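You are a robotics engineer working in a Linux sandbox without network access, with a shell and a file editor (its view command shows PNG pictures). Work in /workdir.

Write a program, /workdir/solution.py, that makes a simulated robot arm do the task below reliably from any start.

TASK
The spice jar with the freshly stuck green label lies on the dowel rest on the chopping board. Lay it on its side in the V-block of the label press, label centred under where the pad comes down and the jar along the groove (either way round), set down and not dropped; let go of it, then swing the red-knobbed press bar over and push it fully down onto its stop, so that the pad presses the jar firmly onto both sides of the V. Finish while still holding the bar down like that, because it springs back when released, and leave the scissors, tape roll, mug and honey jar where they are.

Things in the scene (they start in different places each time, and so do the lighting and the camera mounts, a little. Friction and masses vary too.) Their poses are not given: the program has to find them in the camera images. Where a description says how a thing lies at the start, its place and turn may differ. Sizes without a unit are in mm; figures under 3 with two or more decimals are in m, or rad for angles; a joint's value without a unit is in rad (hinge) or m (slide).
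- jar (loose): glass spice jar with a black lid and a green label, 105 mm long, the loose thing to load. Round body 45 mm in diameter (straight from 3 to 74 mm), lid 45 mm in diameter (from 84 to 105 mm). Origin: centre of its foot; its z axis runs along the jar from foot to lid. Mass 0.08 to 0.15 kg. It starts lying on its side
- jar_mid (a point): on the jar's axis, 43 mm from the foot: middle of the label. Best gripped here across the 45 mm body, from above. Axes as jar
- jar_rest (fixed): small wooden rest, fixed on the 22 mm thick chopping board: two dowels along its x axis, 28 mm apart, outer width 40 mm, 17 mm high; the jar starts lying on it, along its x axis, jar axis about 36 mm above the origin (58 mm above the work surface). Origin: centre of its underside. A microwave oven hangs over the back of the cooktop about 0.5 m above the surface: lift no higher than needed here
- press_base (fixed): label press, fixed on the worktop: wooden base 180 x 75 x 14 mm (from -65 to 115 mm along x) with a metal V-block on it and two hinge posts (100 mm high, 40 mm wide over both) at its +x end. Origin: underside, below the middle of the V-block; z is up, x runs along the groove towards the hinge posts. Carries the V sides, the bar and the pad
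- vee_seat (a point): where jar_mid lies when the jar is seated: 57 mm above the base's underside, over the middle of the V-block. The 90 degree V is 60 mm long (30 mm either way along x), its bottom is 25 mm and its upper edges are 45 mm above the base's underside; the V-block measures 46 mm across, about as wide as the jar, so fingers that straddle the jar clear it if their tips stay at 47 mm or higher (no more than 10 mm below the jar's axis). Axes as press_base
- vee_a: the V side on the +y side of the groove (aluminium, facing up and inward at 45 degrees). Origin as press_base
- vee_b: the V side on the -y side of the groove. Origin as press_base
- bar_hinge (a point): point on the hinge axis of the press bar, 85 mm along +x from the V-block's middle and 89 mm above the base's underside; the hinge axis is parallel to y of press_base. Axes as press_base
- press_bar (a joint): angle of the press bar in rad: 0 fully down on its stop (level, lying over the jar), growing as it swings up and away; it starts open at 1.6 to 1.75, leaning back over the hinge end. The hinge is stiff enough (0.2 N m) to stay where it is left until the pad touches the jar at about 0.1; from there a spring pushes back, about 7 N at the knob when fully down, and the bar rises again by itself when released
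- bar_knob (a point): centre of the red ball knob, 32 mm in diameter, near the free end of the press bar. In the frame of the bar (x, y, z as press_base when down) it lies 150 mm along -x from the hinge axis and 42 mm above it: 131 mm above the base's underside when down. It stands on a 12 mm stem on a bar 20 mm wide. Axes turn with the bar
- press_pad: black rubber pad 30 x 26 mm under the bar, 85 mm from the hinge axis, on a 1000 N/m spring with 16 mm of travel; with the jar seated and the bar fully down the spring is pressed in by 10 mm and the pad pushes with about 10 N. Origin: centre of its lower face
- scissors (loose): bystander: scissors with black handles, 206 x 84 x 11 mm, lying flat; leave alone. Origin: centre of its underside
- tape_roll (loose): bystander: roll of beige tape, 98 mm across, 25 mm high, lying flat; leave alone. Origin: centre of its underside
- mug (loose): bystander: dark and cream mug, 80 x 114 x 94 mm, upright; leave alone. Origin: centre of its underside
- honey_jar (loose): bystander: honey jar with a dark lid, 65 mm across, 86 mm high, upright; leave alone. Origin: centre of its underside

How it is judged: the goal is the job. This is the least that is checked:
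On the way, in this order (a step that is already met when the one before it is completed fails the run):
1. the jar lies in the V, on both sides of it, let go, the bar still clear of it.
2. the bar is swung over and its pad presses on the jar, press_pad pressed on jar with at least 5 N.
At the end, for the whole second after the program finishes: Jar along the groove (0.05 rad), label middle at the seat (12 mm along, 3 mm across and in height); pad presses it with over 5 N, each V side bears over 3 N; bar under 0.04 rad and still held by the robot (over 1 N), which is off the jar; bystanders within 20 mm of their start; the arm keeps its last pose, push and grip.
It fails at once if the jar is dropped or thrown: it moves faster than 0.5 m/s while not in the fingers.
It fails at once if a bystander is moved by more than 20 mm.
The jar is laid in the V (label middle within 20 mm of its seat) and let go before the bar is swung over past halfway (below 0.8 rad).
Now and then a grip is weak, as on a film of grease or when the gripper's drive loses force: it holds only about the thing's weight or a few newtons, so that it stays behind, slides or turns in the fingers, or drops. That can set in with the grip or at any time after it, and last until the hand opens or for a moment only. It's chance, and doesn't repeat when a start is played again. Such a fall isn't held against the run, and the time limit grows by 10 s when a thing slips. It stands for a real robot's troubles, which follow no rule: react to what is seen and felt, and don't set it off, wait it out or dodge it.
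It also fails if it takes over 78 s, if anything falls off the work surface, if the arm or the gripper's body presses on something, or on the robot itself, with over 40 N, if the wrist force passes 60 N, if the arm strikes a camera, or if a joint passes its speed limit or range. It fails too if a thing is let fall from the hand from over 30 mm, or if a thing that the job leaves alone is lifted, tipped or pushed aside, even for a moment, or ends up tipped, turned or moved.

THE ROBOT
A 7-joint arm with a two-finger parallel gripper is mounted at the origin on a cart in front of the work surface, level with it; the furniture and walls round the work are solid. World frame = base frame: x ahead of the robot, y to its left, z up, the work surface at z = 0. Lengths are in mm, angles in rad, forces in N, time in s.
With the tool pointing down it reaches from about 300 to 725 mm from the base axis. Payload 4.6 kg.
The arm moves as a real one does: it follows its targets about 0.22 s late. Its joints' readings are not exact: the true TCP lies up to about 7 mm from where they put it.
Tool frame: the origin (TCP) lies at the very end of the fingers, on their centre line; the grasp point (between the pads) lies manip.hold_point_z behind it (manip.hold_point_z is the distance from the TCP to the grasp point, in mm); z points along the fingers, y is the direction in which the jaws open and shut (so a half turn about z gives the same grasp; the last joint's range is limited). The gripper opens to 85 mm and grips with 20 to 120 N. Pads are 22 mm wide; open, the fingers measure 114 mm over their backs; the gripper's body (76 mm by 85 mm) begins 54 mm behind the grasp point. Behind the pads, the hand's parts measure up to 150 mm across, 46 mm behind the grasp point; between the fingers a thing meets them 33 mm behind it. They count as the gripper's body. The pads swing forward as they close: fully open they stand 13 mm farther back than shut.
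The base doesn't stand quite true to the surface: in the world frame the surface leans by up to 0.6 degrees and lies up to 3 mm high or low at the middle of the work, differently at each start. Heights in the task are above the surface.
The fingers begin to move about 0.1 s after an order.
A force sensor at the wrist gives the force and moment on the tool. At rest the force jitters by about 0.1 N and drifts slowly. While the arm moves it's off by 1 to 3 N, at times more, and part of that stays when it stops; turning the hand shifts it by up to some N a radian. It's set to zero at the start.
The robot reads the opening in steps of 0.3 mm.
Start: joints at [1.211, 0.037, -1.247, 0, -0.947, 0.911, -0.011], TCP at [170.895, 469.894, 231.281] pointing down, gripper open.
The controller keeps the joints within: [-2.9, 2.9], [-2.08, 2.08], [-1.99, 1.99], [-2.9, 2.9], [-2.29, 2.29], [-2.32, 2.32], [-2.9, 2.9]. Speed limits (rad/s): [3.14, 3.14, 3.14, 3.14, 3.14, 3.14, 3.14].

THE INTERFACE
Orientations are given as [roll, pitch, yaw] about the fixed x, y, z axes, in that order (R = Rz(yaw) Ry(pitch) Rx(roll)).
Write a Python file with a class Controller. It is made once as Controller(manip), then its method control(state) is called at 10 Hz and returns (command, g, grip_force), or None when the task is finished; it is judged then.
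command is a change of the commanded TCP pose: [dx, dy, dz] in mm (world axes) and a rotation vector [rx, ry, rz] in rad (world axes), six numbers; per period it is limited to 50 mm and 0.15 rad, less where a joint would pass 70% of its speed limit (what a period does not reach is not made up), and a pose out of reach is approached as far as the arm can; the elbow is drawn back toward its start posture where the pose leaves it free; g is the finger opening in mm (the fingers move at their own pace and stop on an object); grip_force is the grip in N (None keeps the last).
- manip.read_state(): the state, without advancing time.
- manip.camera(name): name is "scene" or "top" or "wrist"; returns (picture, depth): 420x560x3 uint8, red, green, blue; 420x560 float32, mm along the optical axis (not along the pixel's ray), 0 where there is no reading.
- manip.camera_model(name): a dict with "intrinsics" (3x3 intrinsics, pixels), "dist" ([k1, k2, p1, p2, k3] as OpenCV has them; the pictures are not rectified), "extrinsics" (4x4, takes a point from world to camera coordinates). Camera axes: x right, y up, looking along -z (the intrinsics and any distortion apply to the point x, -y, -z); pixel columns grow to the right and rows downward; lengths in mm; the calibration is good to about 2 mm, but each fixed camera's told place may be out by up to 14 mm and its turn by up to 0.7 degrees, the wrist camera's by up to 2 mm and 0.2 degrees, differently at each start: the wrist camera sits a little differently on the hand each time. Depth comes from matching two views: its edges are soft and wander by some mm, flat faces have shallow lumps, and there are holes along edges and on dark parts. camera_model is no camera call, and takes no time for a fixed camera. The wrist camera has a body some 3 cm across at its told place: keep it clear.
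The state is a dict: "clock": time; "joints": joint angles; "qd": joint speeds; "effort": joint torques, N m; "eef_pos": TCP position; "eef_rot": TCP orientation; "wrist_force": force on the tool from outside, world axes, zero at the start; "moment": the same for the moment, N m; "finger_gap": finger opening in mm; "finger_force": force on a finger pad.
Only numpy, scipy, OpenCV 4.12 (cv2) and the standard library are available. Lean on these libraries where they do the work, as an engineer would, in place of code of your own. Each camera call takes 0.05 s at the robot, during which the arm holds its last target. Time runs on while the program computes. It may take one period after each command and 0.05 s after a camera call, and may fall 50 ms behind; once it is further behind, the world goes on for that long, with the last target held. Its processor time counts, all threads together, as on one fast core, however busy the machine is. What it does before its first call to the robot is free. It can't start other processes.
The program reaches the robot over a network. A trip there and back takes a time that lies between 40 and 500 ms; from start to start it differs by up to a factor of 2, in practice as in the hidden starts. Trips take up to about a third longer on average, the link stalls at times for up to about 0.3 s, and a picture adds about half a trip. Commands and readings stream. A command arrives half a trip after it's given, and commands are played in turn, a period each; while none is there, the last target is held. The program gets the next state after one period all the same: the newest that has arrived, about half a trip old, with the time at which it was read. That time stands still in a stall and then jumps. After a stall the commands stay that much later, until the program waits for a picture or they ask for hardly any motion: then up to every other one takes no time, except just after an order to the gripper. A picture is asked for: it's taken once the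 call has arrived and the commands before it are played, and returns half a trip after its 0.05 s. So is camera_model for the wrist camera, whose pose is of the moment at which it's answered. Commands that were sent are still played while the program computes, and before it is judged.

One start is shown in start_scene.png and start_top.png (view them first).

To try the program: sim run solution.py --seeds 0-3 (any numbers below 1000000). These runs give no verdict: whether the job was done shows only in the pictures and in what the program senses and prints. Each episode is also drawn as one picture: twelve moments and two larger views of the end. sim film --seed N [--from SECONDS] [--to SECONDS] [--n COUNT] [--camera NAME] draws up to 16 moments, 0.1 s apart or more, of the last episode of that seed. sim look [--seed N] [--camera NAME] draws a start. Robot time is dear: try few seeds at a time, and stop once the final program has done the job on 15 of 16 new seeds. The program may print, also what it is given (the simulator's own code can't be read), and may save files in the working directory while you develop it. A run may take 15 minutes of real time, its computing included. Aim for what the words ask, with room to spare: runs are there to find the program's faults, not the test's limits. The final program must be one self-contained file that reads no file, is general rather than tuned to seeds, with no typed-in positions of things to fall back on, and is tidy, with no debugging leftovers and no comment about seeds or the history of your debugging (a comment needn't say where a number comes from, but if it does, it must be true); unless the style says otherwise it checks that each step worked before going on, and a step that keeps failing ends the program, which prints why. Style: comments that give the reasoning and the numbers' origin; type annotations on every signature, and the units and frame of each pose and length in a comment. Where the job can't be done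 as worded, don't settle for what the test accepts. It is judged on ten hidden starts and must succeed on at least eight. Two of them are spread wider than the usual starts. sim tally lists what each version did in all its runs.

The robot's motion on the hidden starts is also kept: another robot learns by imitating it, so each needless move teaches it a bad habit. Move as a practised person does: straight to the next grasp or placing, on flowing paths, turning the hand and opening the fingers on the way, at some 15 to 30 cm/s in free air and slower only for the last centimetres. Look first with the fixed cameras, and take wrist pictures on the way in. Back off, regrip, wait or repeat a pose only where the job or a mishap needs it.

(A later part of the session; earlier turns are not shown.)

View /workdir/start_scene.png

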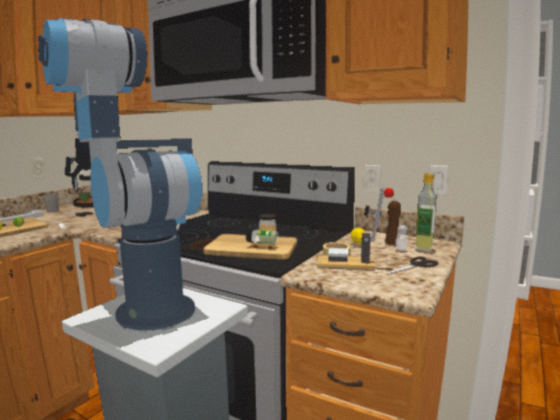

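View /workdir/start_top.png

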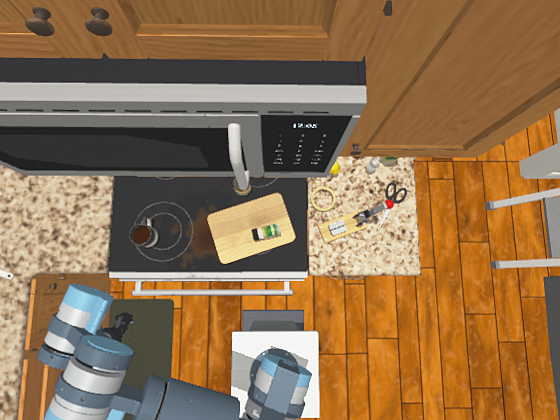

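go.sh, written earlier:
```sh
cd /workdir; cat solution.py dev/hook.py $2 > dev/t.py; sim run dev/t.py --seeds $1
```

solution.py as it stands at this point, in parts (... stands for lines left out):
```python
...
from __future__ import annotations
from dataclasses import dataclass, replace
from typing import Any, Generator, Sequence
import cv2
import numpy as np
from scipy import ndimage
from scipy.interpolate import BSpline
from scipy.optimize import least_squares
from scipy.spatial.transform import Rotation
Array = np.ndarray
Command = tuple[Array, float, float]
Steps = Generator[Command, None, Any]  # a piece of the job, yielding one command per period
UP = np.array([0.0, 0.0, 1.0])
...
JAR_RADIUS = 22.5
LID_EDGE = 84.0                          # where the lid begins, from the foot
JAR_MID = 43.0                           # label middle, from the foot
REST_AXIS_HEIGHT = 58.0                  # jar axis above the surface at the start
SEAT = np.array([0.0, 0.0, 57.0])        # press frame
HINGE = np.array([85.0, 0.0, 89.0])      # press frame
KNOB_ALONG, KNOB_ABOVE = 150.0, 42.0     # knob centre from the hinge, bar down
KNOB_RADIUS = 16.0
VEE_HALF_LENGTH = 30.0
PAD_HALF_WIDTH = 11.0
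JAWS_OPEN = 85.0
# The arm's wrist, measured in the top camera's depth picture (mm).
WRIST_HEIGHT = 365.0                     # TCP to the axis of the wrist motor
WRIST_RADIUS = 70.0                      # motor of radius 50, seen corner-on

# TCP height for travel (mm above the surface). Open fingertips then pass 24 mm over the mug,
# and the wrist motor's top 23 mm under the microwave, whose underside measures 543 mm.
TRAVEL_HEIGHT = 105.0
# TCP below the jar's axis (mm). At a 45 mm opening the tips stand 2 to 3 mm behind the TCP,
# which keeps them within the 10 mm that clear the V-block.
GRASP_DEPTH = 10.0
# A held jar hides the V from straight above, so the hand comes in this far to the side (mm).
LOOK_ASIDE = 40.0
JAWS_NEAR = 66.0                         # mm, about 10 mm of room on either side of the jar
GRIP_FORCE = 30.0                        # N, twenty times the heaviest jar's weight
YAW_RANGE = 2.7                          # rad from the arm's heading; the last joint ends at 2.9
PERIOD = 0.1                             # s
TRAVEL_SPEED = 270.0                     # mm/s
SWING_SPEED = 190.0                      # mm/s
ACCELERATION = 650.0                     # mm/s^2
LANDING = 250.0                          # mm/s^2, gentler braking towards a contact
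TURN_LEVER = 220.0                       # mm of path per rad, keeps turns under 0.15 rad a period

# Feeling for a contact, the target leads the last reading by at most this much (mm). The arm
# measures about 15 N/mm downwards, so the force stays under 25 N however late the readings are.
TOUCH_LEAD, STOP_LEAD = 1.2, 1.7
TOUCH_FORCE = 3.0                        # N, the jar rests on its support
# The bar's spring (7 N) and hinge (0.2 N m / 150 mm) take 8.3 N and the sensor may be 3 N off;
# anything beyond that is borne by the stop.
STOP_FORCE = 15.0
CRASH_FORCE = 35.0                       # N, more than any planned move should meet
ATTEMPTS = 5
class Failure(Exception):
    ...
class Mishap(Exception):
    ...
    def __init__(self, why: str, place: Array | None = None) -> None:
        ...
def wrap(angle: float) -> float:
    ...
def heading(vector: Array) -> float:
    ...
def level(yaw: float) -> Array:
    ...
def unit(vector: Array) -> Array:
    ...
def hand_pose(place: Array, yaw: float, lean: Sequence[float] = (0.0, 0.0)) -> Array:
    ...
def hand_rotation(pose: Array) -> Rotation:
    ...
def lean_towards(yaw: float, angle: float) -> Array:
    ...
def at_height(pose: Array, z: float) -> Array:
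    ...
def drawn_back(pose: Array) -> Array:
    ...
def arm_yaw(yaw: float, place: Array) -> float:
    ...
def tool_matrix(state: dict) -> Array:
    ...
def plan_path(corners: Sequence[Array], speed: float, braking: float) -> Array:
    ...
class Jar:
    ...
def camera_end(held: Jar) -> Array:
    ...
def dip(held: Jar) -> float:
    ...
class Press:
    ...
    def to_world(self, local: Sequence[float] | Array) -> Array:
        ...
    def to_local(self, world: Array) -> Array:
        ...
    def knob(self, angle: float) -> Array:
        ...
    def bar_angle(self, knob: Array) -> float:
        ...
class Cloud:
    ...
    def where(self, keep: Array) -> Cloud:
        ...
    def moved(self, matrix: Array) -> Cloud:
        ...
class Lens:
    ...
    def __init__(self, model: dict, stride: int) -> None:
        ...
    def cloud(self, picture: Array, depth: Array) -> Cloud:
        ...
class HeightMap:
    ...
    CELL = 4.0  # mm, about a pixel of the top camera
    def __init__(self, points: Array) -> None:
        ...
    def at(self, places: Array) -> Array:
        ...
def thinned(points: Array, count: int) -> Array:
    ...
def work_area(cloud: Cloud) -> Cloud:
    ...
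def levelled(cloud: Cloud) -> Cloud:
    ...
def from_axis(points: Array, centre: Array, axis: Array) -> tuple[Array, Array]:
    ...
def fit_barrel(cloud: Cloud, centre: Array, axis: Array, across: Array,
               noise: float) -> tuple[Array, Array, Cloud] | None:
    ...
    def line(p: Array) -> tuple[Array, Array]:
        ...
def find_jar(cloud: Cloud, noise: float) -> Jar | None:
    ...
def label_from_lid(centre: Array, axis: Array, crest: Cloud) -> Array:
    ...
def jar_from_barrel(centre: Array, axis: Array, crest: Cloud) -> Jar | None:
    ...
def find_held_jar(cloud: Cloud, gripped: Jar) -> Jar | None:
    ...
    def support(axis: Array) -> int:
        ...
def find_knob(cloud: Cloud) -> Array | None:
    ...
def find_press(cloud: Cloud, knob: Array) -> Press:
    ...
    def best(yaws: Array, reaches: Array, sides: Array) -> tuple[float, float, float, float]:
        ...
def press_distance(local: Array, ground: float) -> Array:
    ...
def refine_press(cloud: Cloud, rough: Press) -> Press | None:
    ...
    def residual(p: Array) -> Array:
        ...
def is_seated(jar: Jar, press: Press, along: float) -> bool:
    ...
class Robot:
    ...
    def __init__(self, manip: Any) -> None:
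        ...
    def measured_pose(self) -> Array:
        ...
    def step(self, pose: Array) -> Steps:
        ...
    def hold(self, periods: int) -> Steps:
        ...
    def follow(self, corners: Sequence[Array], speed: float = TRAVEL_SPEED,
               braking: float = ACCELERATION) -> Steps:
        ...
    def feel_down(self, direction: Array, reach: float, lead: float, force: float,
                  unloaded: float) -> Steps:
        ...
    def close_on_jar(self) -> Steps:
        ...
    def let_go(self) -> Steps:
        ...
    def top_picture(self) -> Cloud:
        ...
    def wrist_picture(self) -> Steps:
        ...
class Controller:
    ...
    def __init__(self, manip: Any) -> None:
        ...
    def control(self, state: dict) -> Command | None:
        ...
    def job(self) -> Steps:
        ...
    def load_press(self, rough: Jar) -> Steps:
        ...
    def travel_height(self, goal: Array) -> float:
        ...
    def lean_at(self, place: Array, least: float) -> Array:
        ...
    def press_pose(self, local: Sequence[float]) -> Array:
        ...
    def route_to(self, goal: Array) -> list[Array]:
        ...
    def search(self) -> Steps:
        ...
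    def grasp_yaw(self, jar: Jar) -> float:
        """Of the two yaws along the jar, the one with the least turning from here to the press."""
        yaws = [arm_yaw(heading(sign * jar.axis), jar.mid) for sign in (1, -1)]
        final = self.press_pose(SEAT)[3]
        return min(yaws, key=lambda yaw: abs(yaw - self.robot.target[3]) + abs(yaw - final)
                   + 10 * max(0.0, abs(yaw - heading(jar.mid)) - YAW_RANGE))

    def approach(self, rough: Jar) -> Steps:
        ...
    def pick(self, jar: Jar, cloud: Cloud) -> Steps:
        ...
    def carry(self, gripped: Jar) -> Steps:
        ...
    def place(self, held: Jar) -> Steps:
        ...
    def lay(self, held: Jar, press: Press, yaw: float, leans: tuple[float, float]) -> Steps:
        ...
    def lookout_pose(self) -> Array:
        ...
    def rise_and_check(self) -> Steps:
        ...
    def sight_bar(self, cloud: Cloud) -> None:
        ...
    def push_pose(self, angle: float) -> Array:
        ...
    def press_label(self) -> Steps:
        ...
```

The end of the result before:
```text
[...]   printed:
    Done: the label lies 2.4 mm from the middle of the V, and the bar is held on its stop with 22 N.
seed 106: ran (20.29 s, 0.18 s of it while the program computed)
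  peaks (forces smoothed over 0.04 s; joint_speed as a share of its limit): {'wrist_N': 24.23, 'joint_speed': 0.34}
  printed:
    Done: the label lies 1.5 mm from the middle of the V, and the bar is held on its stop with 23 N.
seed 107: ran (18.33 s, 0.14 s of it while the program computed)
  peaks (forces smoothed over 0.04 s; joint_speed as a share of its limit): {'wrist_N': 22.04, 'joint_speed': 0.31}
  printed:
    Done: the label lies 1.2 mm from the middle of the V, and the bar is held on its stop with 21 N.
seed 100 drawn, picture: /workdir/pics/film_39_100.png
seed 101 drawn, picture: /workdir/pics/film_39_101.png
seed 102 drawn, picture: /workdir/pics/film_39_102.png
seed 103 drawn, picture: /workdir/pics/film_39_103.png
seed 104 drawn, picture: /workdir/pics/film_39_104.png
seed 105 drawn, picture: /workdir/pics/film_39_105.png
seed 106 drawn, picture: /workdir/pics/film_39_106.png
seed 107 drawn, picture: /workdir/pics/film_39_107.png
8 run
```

```bash
cd /workdir; python3 - <<'E'
s=open('solution.py').read()
def rep(a,b):
    global s
    assert s.count(a)==1,(s.count(a),a)
    s=s.replace(a,b)
rep("so the force stays under 25 N however late the readings are.","so late readings cannot drive the force much past 25 N.")
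rep("the tips stand 2 to 3 mm behind the TCP,","the tips stand some 2 mm behind the TCP,")
rep("""        return min(yaws, key=lambda yaw: abs(yaw - self.robot.target[3]) + abs(yaw - final)
""","""        # Turning with the jar counts for more, which also keeps the camera away from the bar.
        return min(yaws, key=lambda yaw: abs(yaw - self.robot.target[3]) + 1.2 * abs(yaw - final)
""")
open('solution.py','w').write(s)
E
awk 'length>100' solution.py; sim run solution.py --seeds 200-207 | grep -v "printed\|drawn"
```

```bash
cd /workdir; sim run solution.py --seeds 208-215 | grep -v "printed"; sim tally
```

```text
seed 200: ran (23.02 s, 0.14 s of it while the program computed)
  peaks (forces smoothed over 0.04 s; joint_speed as a share of its limit): {'wrist_N': 21.72, 'joint_speed': 0.29}
    Attempt 1: the jar slipped out of the fingers.
    Done: the label lies 1.2 mm from the middle of the V, and the bar is held on its stop with 21 N.
seed 201: ran (18.46 s, 0.15 s of it while the program computed)
  peaks (forces smoothed over 0.04 s; joint_speed as a share of its limit): {'wrist_N': 24.1, 'joint_speed': 0.24}
    Done: the label lies 2.2 mm from the middle of the V, and the bar is held on its stop with 22 N.
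seed 202: ran (24.32 s, 0.17 s of it while the program computed)
  peaks (forces smoothed over 0.04 s; joint_speed as a share of its limit): {'wrist_N': 28.05, 'joint_speed': 0.31}
    Attempt 1: the jar slipped out of the fingers.
    Done: the label lies 2.3 mm from the middle of the V, and the bar is held on its stop with 24 N.
seed 203: ran (18.74 s, 0.12 s of it while the program computed)
  peaks (forces smoothed over 0.04 s; joint_speed as a share of its limit): {'wrist_N': 24.21, 'joint_speed': 0.27}
    Done: the label lies 1.5 mm from the middle of the V, and the bar is held on its stop with 22 N.
seed 204: ran (23.87 s, 0.22 s of it while the program computed)
  peaks (forces smoothed over 0.04 s; joint_speed as a share of its limit): {'wrist_N': 22.7, 'joint_speed': 0.31}
    Attempt 1: the jar slipped out of the fingers.
    Done: the label lies 1.1 mm from the middle of the V, and the bar is held on its stop with 21 N.
seed 205: ran (18.63 s, 0.14 s of it while the program computed)
  peaks (forces smoothed over 0.04 s; joint_speed as a share of its limit): {'wrist_N': 26.51, 'joint_speed': 0.21}
    Done: the label lies 1.6 mm from the middle of the V, and the bar is held on its stop with 23 N.
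seed 206: ran (18.14 s, 0.14 s of it while the program computed)
  peaks (forces smoothed over 0.04 s; joint_speed as a share of its limit): {'wrist_N': 21.12, 'joint_speed': 0.33}
    Done: the label lies 1.2 mm from the middle of the V, and the bar is held on its stop with 20 N.
seed 207: ran (19.17 s, 0.19 s of it while the program computed)
  peaks (forces smoothed over 0.04 s; joint_speed as a share of its limit): {'wrist_N': 20.92, 'joint_speed': 0.24}
    Done: the label lies 1.3 mm from the middle of the V, and the bar is held on its stop with 19 N.
8 run
```

```text
seed 208: ran (18.92 s, 0.14 s of it while the program computed)
  peaks (forces smoothed over 0.04 s; joint_speed as a share of its limit): {'wrist_N': 24.69, 'joint_speed': 0.32}
    Done: the label lies 1.3 mm from the middle of the V, and the bar is held on its stop with 24 N.
seed 209: ran (19.22 s, 0.11 s of it while the program computed)
  peaks (forces smoothed over 0.04 s; joint_speed as a share of its limit): {'wrist_N': 26.16, 'joint_speed': 0.32}
    Done: the label lies 1.1 mm from the middle of the V, and the bar is held on its stop with 23 N.
seed 210: ran (19.21 s, 0.12 s of it while the program computed)
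  peaks (forces smoothed over 0.04 s; joint_speed as a share of its limit): {'wrist_N': 24.26, 'joint_speed': 0.32}
    Done: the label lies 1.6 mm from the middle of the V, and the bar is held on its stop with 23 N.
seed 211: ran (23.7 s, 0.14 s of it while the program computed)
  peaks (forces smoothed over 0.04 s; joint_speed as a share of its limit): {'wrist_N': 23.18, 'joint_speed': 0.32}
    Attempt 1: the jar slipped out of the fingers.
    Done: the label lies 1.4 mm from the middle of the V, and the bar is held on its stop with 22 N.
seed 212: ran (23.9 s, 0.15 s of it while the program computed)
  peaks (forces smoothed over 0.04 s; joint_speed as a share of its limit): {'wrist_N': 23.7, 'joint_speed': 0.35}
    Attempt 1: the jar slipped out of the fingers.
    Done: the label lies 3.3 mm from the middle of the V, and the bar is held on its stop with 23 N.
seed 213: ran (18.76 s, 0.12 s of it while the program computed)
  peaks (forces smoothed over 0.04 s; joint_speed as a share of its limit): {'wrist_N': 28.67, 'joint_speed': 0.28}
    Done: the label lies 0.9 mm from the middle of the V, and the bar is held on its stop with 25 N.
seed 214: ran (18.4 s, 0.13 s of it while the program computed)
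  peaks (forces smoothed over 0.04 s; joint_speed as a share of its limit): {'wrist_N': 23.22, 'joint_speed': 0.34}
    Done: the label lies 1.3 mm from the middle of the V, and the bar is held on its stop with 22 N.
seed 215: ran (18.37 s, 0.12 s of it while the program computed)
  peaks (forces smoothed over 0.04 s; joint_speed as a share of its limit): {'wrist_N': 23.02, 'joint_speed': 0.31}
    Done: the label lies 1.7 mm from the middle of the V, and the bar is held on its stop with 23 N.
seed 208 drawn, picture: /workdir/pics/film_55_208.png
seed 209 drawn, picture: /workdir/pics/film_55_209.png
seed 210 drawn, picture: /workdir/pics/film_55_210.png
seed 211 drawn, picture: /workdir/pics/film_55_211.png
seed 212 drawn, picture: /workdir/pics/film_55_212.png
seed 213 drawn, picture: /workdir/pics/film_55_213.png
seed 214 drawn, picture: /workdir/pics/film_55_214.png
seed 215 drawn, picture: /workdir/pics/film_55_215.png
8 run
versions 1-5: 20 runs
version 6, dev/t.py: 1 runs, on seeds 4; peak wrist force 24 N, highest fall 1 mm, largest shift of a thing to be left alone 0 mm
version 7, dev/t.py: 1 runs, on seeds 5; peak wrist force 23 N, highest fall 0 mm, largest shift of a thing to be left alone 0 mm
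version 8, dev/t.py: 2 runs, on seeds 5; peak wrist force 24 N, highest fall 0 mm, largest shift of a thing to be left alone 0 mm
version 9, dev/t.py: 1 runs, on seeds 0; peak wrist force 5 N, highest fall 0 mm, largest shift of a thing to be left alone 0 mm
version 10, dev/t.py: 1 runs, on seeds 8; peak wrist force 27 N, highest fall 0 mm, largest shift of a thing to be left alone 0 mm
version 11, dev/t.py: 1 runs, on seeds 7; peak wrist force 24 N, highest fall 0 mm, largest shift of a thing to be left alone 0 mm
version 12, dev/t.py: 1 runs, on seeds 7; peak wrist force 47 N, highest fall 0 mm, largest shift of a thing to be left alone 0 mm
version 13, dev/t.py: 1 runs, on seeds 7; peak wrist force 23 N, highest fall 0 mm, largest shift of a thing to be left alone 0 mm
version 14, dev/t.py: 1 runs, on seeds 5; peak wrist force 23 N, highest fall 0 mm, largest shift of a thing to be left alone 0 mm
version 15, dev/t.py: 1 runs, on seeds 9; peak wrist force 25 N, highest fall 0 mm, largest shift of a thing to be left alone 0 mm
version 16, solution.py: 8 runs, on seeds 100-107; peak wrist force 28 N, highest fall 0 mm, largest shift of a thing to be left alone 0 mm
version 17, solution.py as it stands: 16 runs, on seeds 200-215; peak wrist force 29 N, highest fall 0 mm, largest shift of a thing to be left alone 0 mm
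```

```bash
cd /workdir; sim film --seed 212 --from 3.8 --to 8.3 --n 16 --camera wrist; sh dev/go.sh 211-212 | grep "seed.*ran\|Attempt\|held\|Done\|SEAT\|feel\|data"; sh dev/go.sh 202 | grep "seed.*ran\|Attempt\|held\|Done\|SEAT\|feel\|data"; ls -t pics | head -5
```

View /workdir/pics/film_55_212.png

```text
picture: /workdir/pics/part_2_212.png
seed 211: ran (18.75 s, 0.16 s of it while the program computed)
        7.2 find_held_jar Jar(mid=([-0.76, -0.43, -9.03]), axis=([ 1.  , -0.  ,  0.01]))
        9.4 feel True took 0.7 meas depth -0.3 cmd 0.6 [-3.62  0.09  3.16] unl -1.7
            SEAT [ 1.62 -0.59  0.16] skew 0.029
       17.0 feel True took 1.8 meas depth 2.3 cmd 3.8 [ 0.81 -5.86 19.96] unl 0.2
    Done: the label lies 1.6 mm from the middle of the V, and the bar is held on its stop with 22 N.
       /workdir/data/r221239_2582.pk
seed 212: ran (19.08 s, 0.15 s of it while the program computed)
        7.1 find_held_jar Jar(mid=([ 0.59, -1.25, -8.75]), axis=([1.  , 0.01, 0.04]))
        9.1 feel True took 0.5 meas depth -1.0 cmd 0.0 [-7.91 -1.57  7.75] unl -1.1
            SEAT [ 3.42 -1.55  0.54] skew 0.046
       17.3 feel True took 2.3 meas depth 3.8 cmd 5.4 [ 0.14 -0.16 19.89] unl -0.1
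    Done: the label lies 3.4 mm from the middle of the V, and the bar is held on its stop with 24 N.
       /workdir/data/r221237_2581.pk
seed 202: ran (18.87 s, 0.15 s of it while the program computed)
        7.6 find_held_jar Jar(mid=([ 0.01, -1.15, -9.2 ]), axis=([1.  , 0.01, 0.02]))
        9.7 feel True took 0.5 meas depth -0.9 cmd 0.0 [-6.11 -0.77  5.39] unl -1.1
            SEAT [ 1.31 -1.14  0.13] skew 0.026
       17.1 feel True took 1.8 meas depth 1.6 cmd 3.1 [-1.15 -4.08 19.38] unl -0.2
    Done: the label lies 1.3 mm from the middle of the V, and the bar is held on its stop with 24 N.
       /workdir/data/r221309_2619.pk
film_58_202.png
film_57_212.png
film_57_211.png
part_2_212.png
film_55_215.png
```

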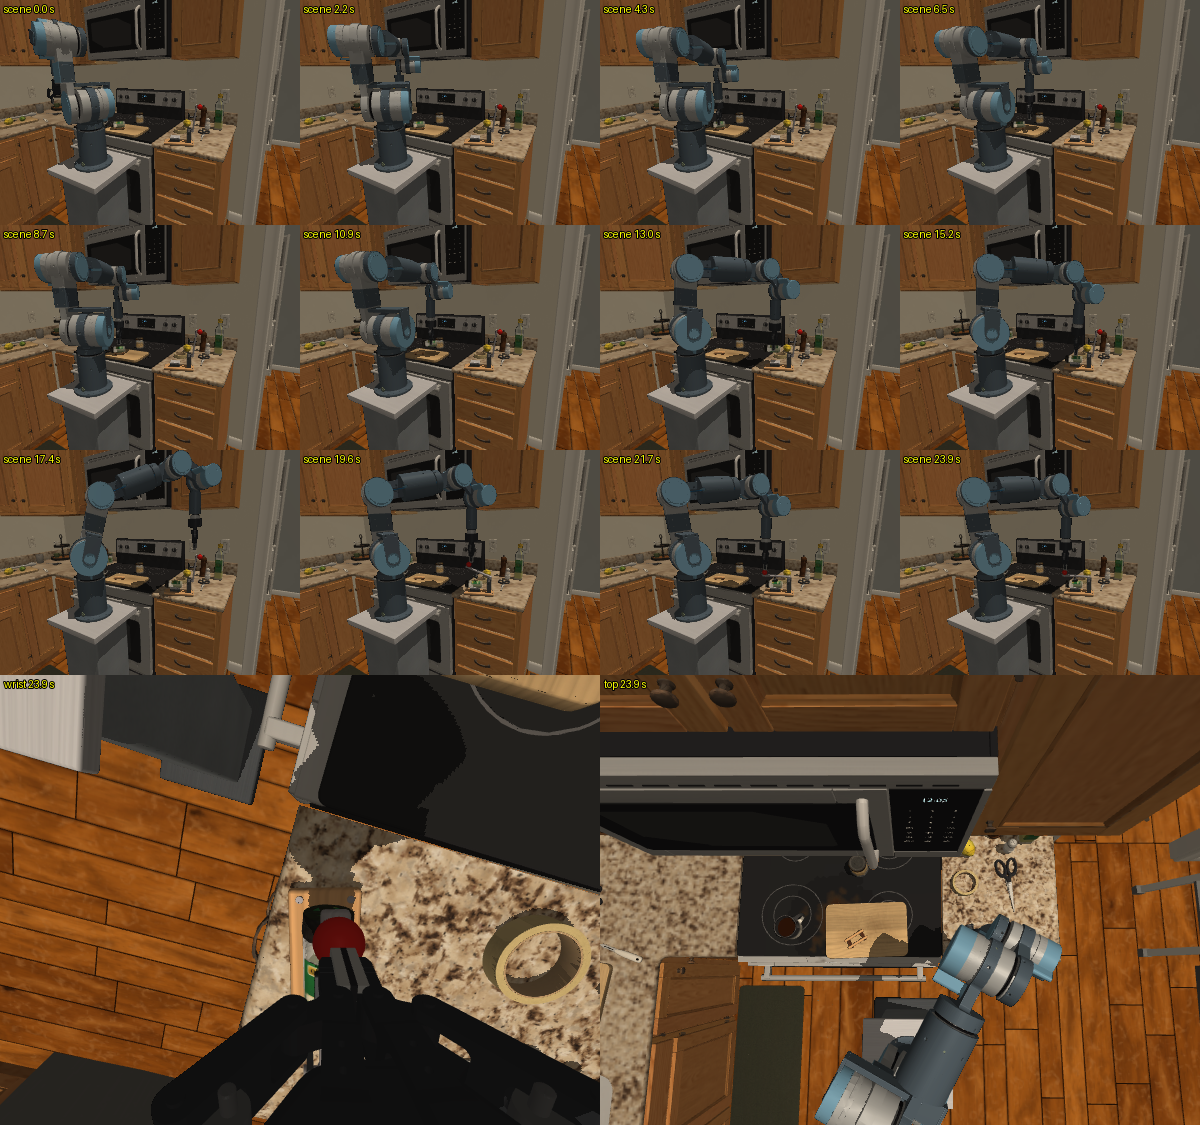

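```bash
cd /workdir; python3 - <<'E'
import cv2,glob,numpy as np
t=[]
for s in range(200,216):
    f=sorted(glob.glob(f'pics/film_*_{s}.png'),key=lambda x:int(x.split('_')[1]))[0];im=cv2.imread(f);h=im.shape[0]
    a=im[h-450:,:600][130:380,215:465].copy();b=cv2.resize(im[450:675,900:][75:150,150:225],(250,250),interpolation=cv2.INTER_CUBIC)
    x=cv2.convertScaleAbs(np.hstack([a,b]),alpha=1.4);cv2.putText(x,str(s),(4,18),0,.6,(255,255,255),2);t.append(x)
cv2.imwrite('pics/ends.png',np.vstack([np.hstack(t[i:i+4]) for i in range(0,16,4)]))
E
python3 -m pyflakes solution.py 2>&1 | head; grep -n "seed\|open(\|pickle" solution.py; wc -l solution.py
```

View /workdir/pics/ends.png

View /workdir/pics/part_2_212.png

```text
964 solution.py
```

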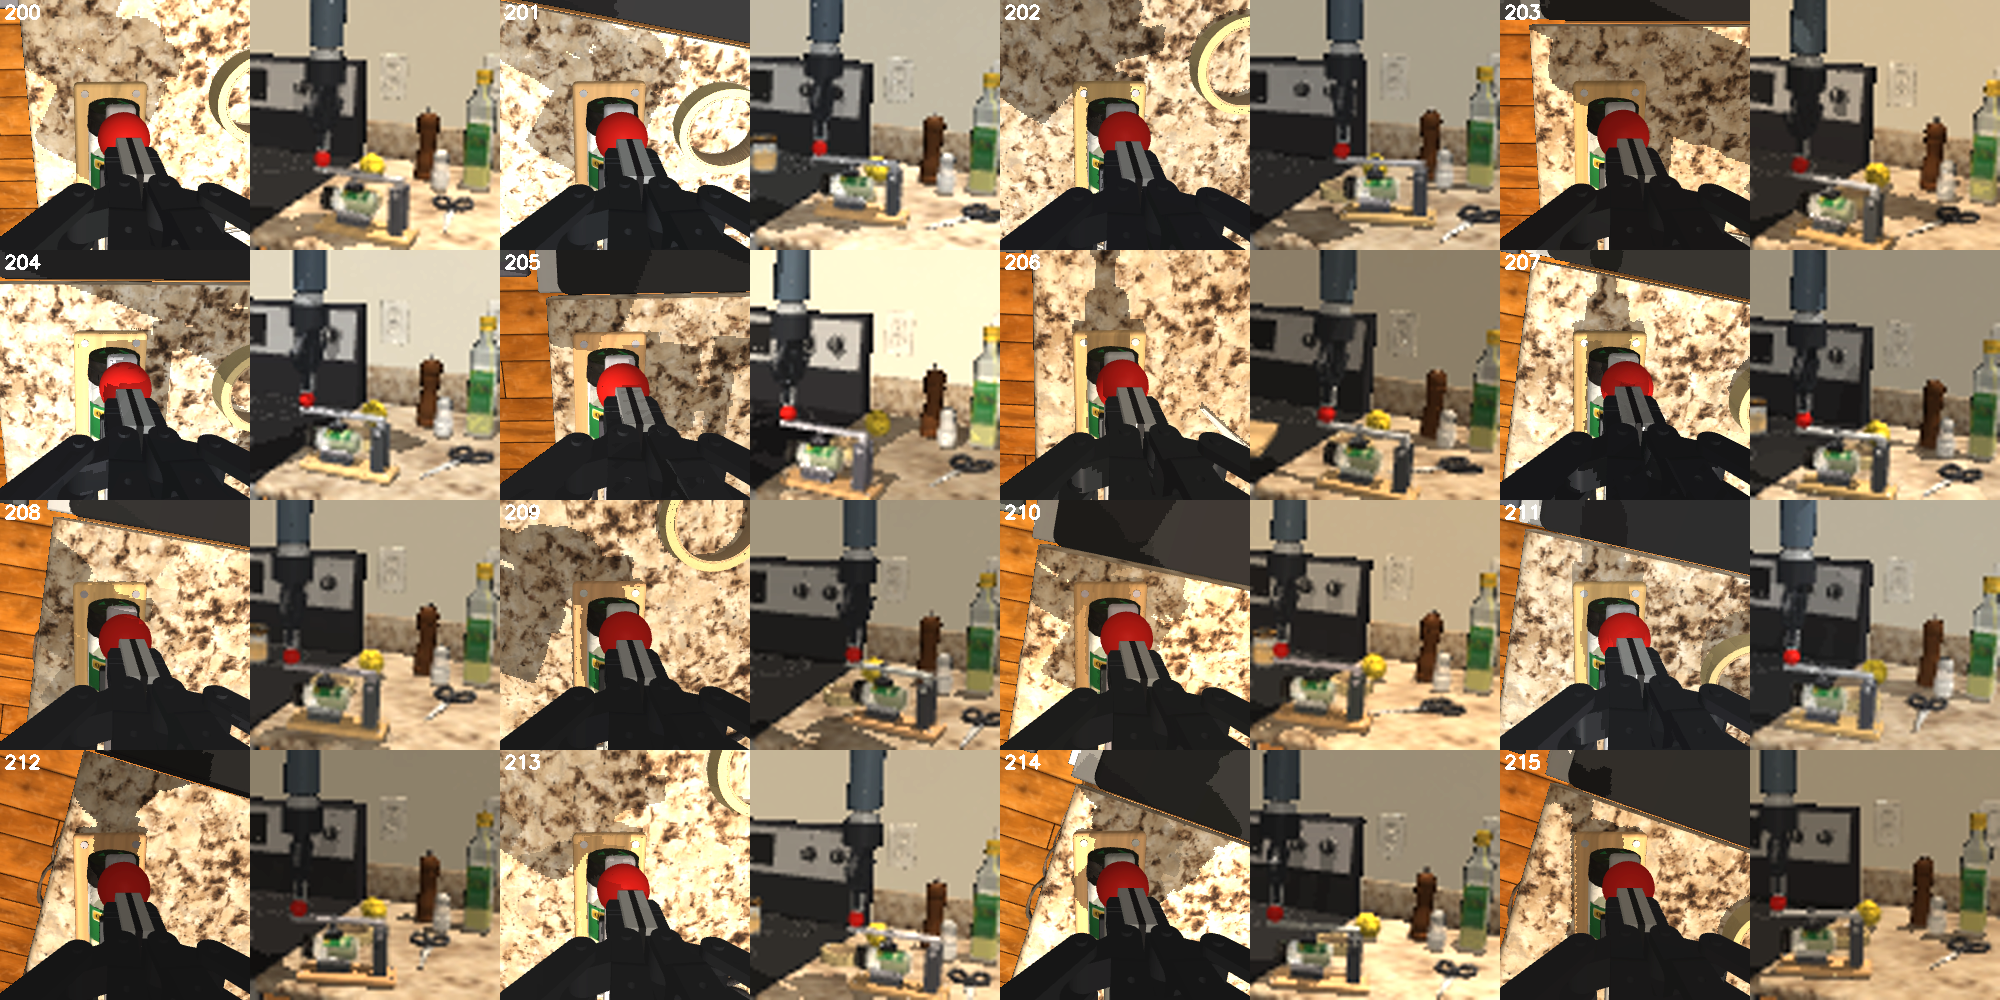

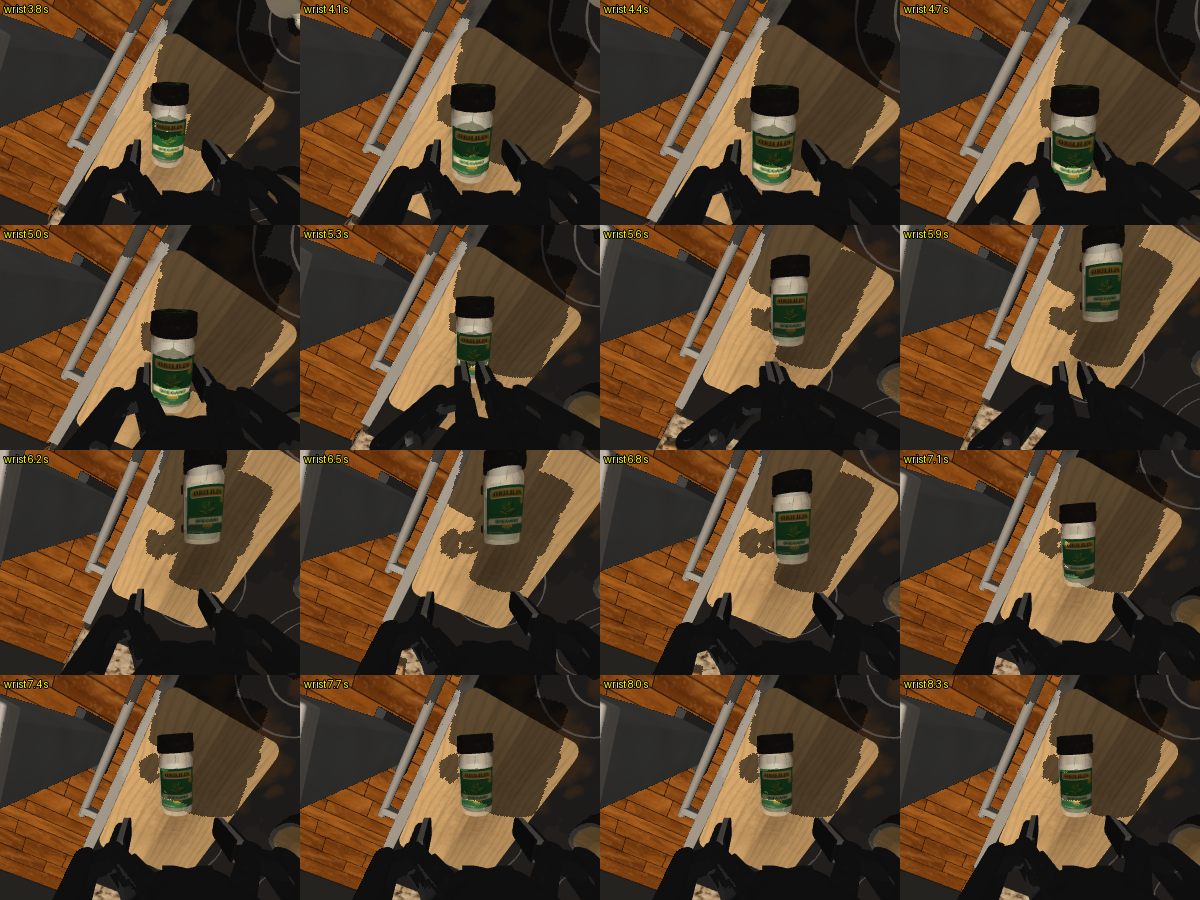

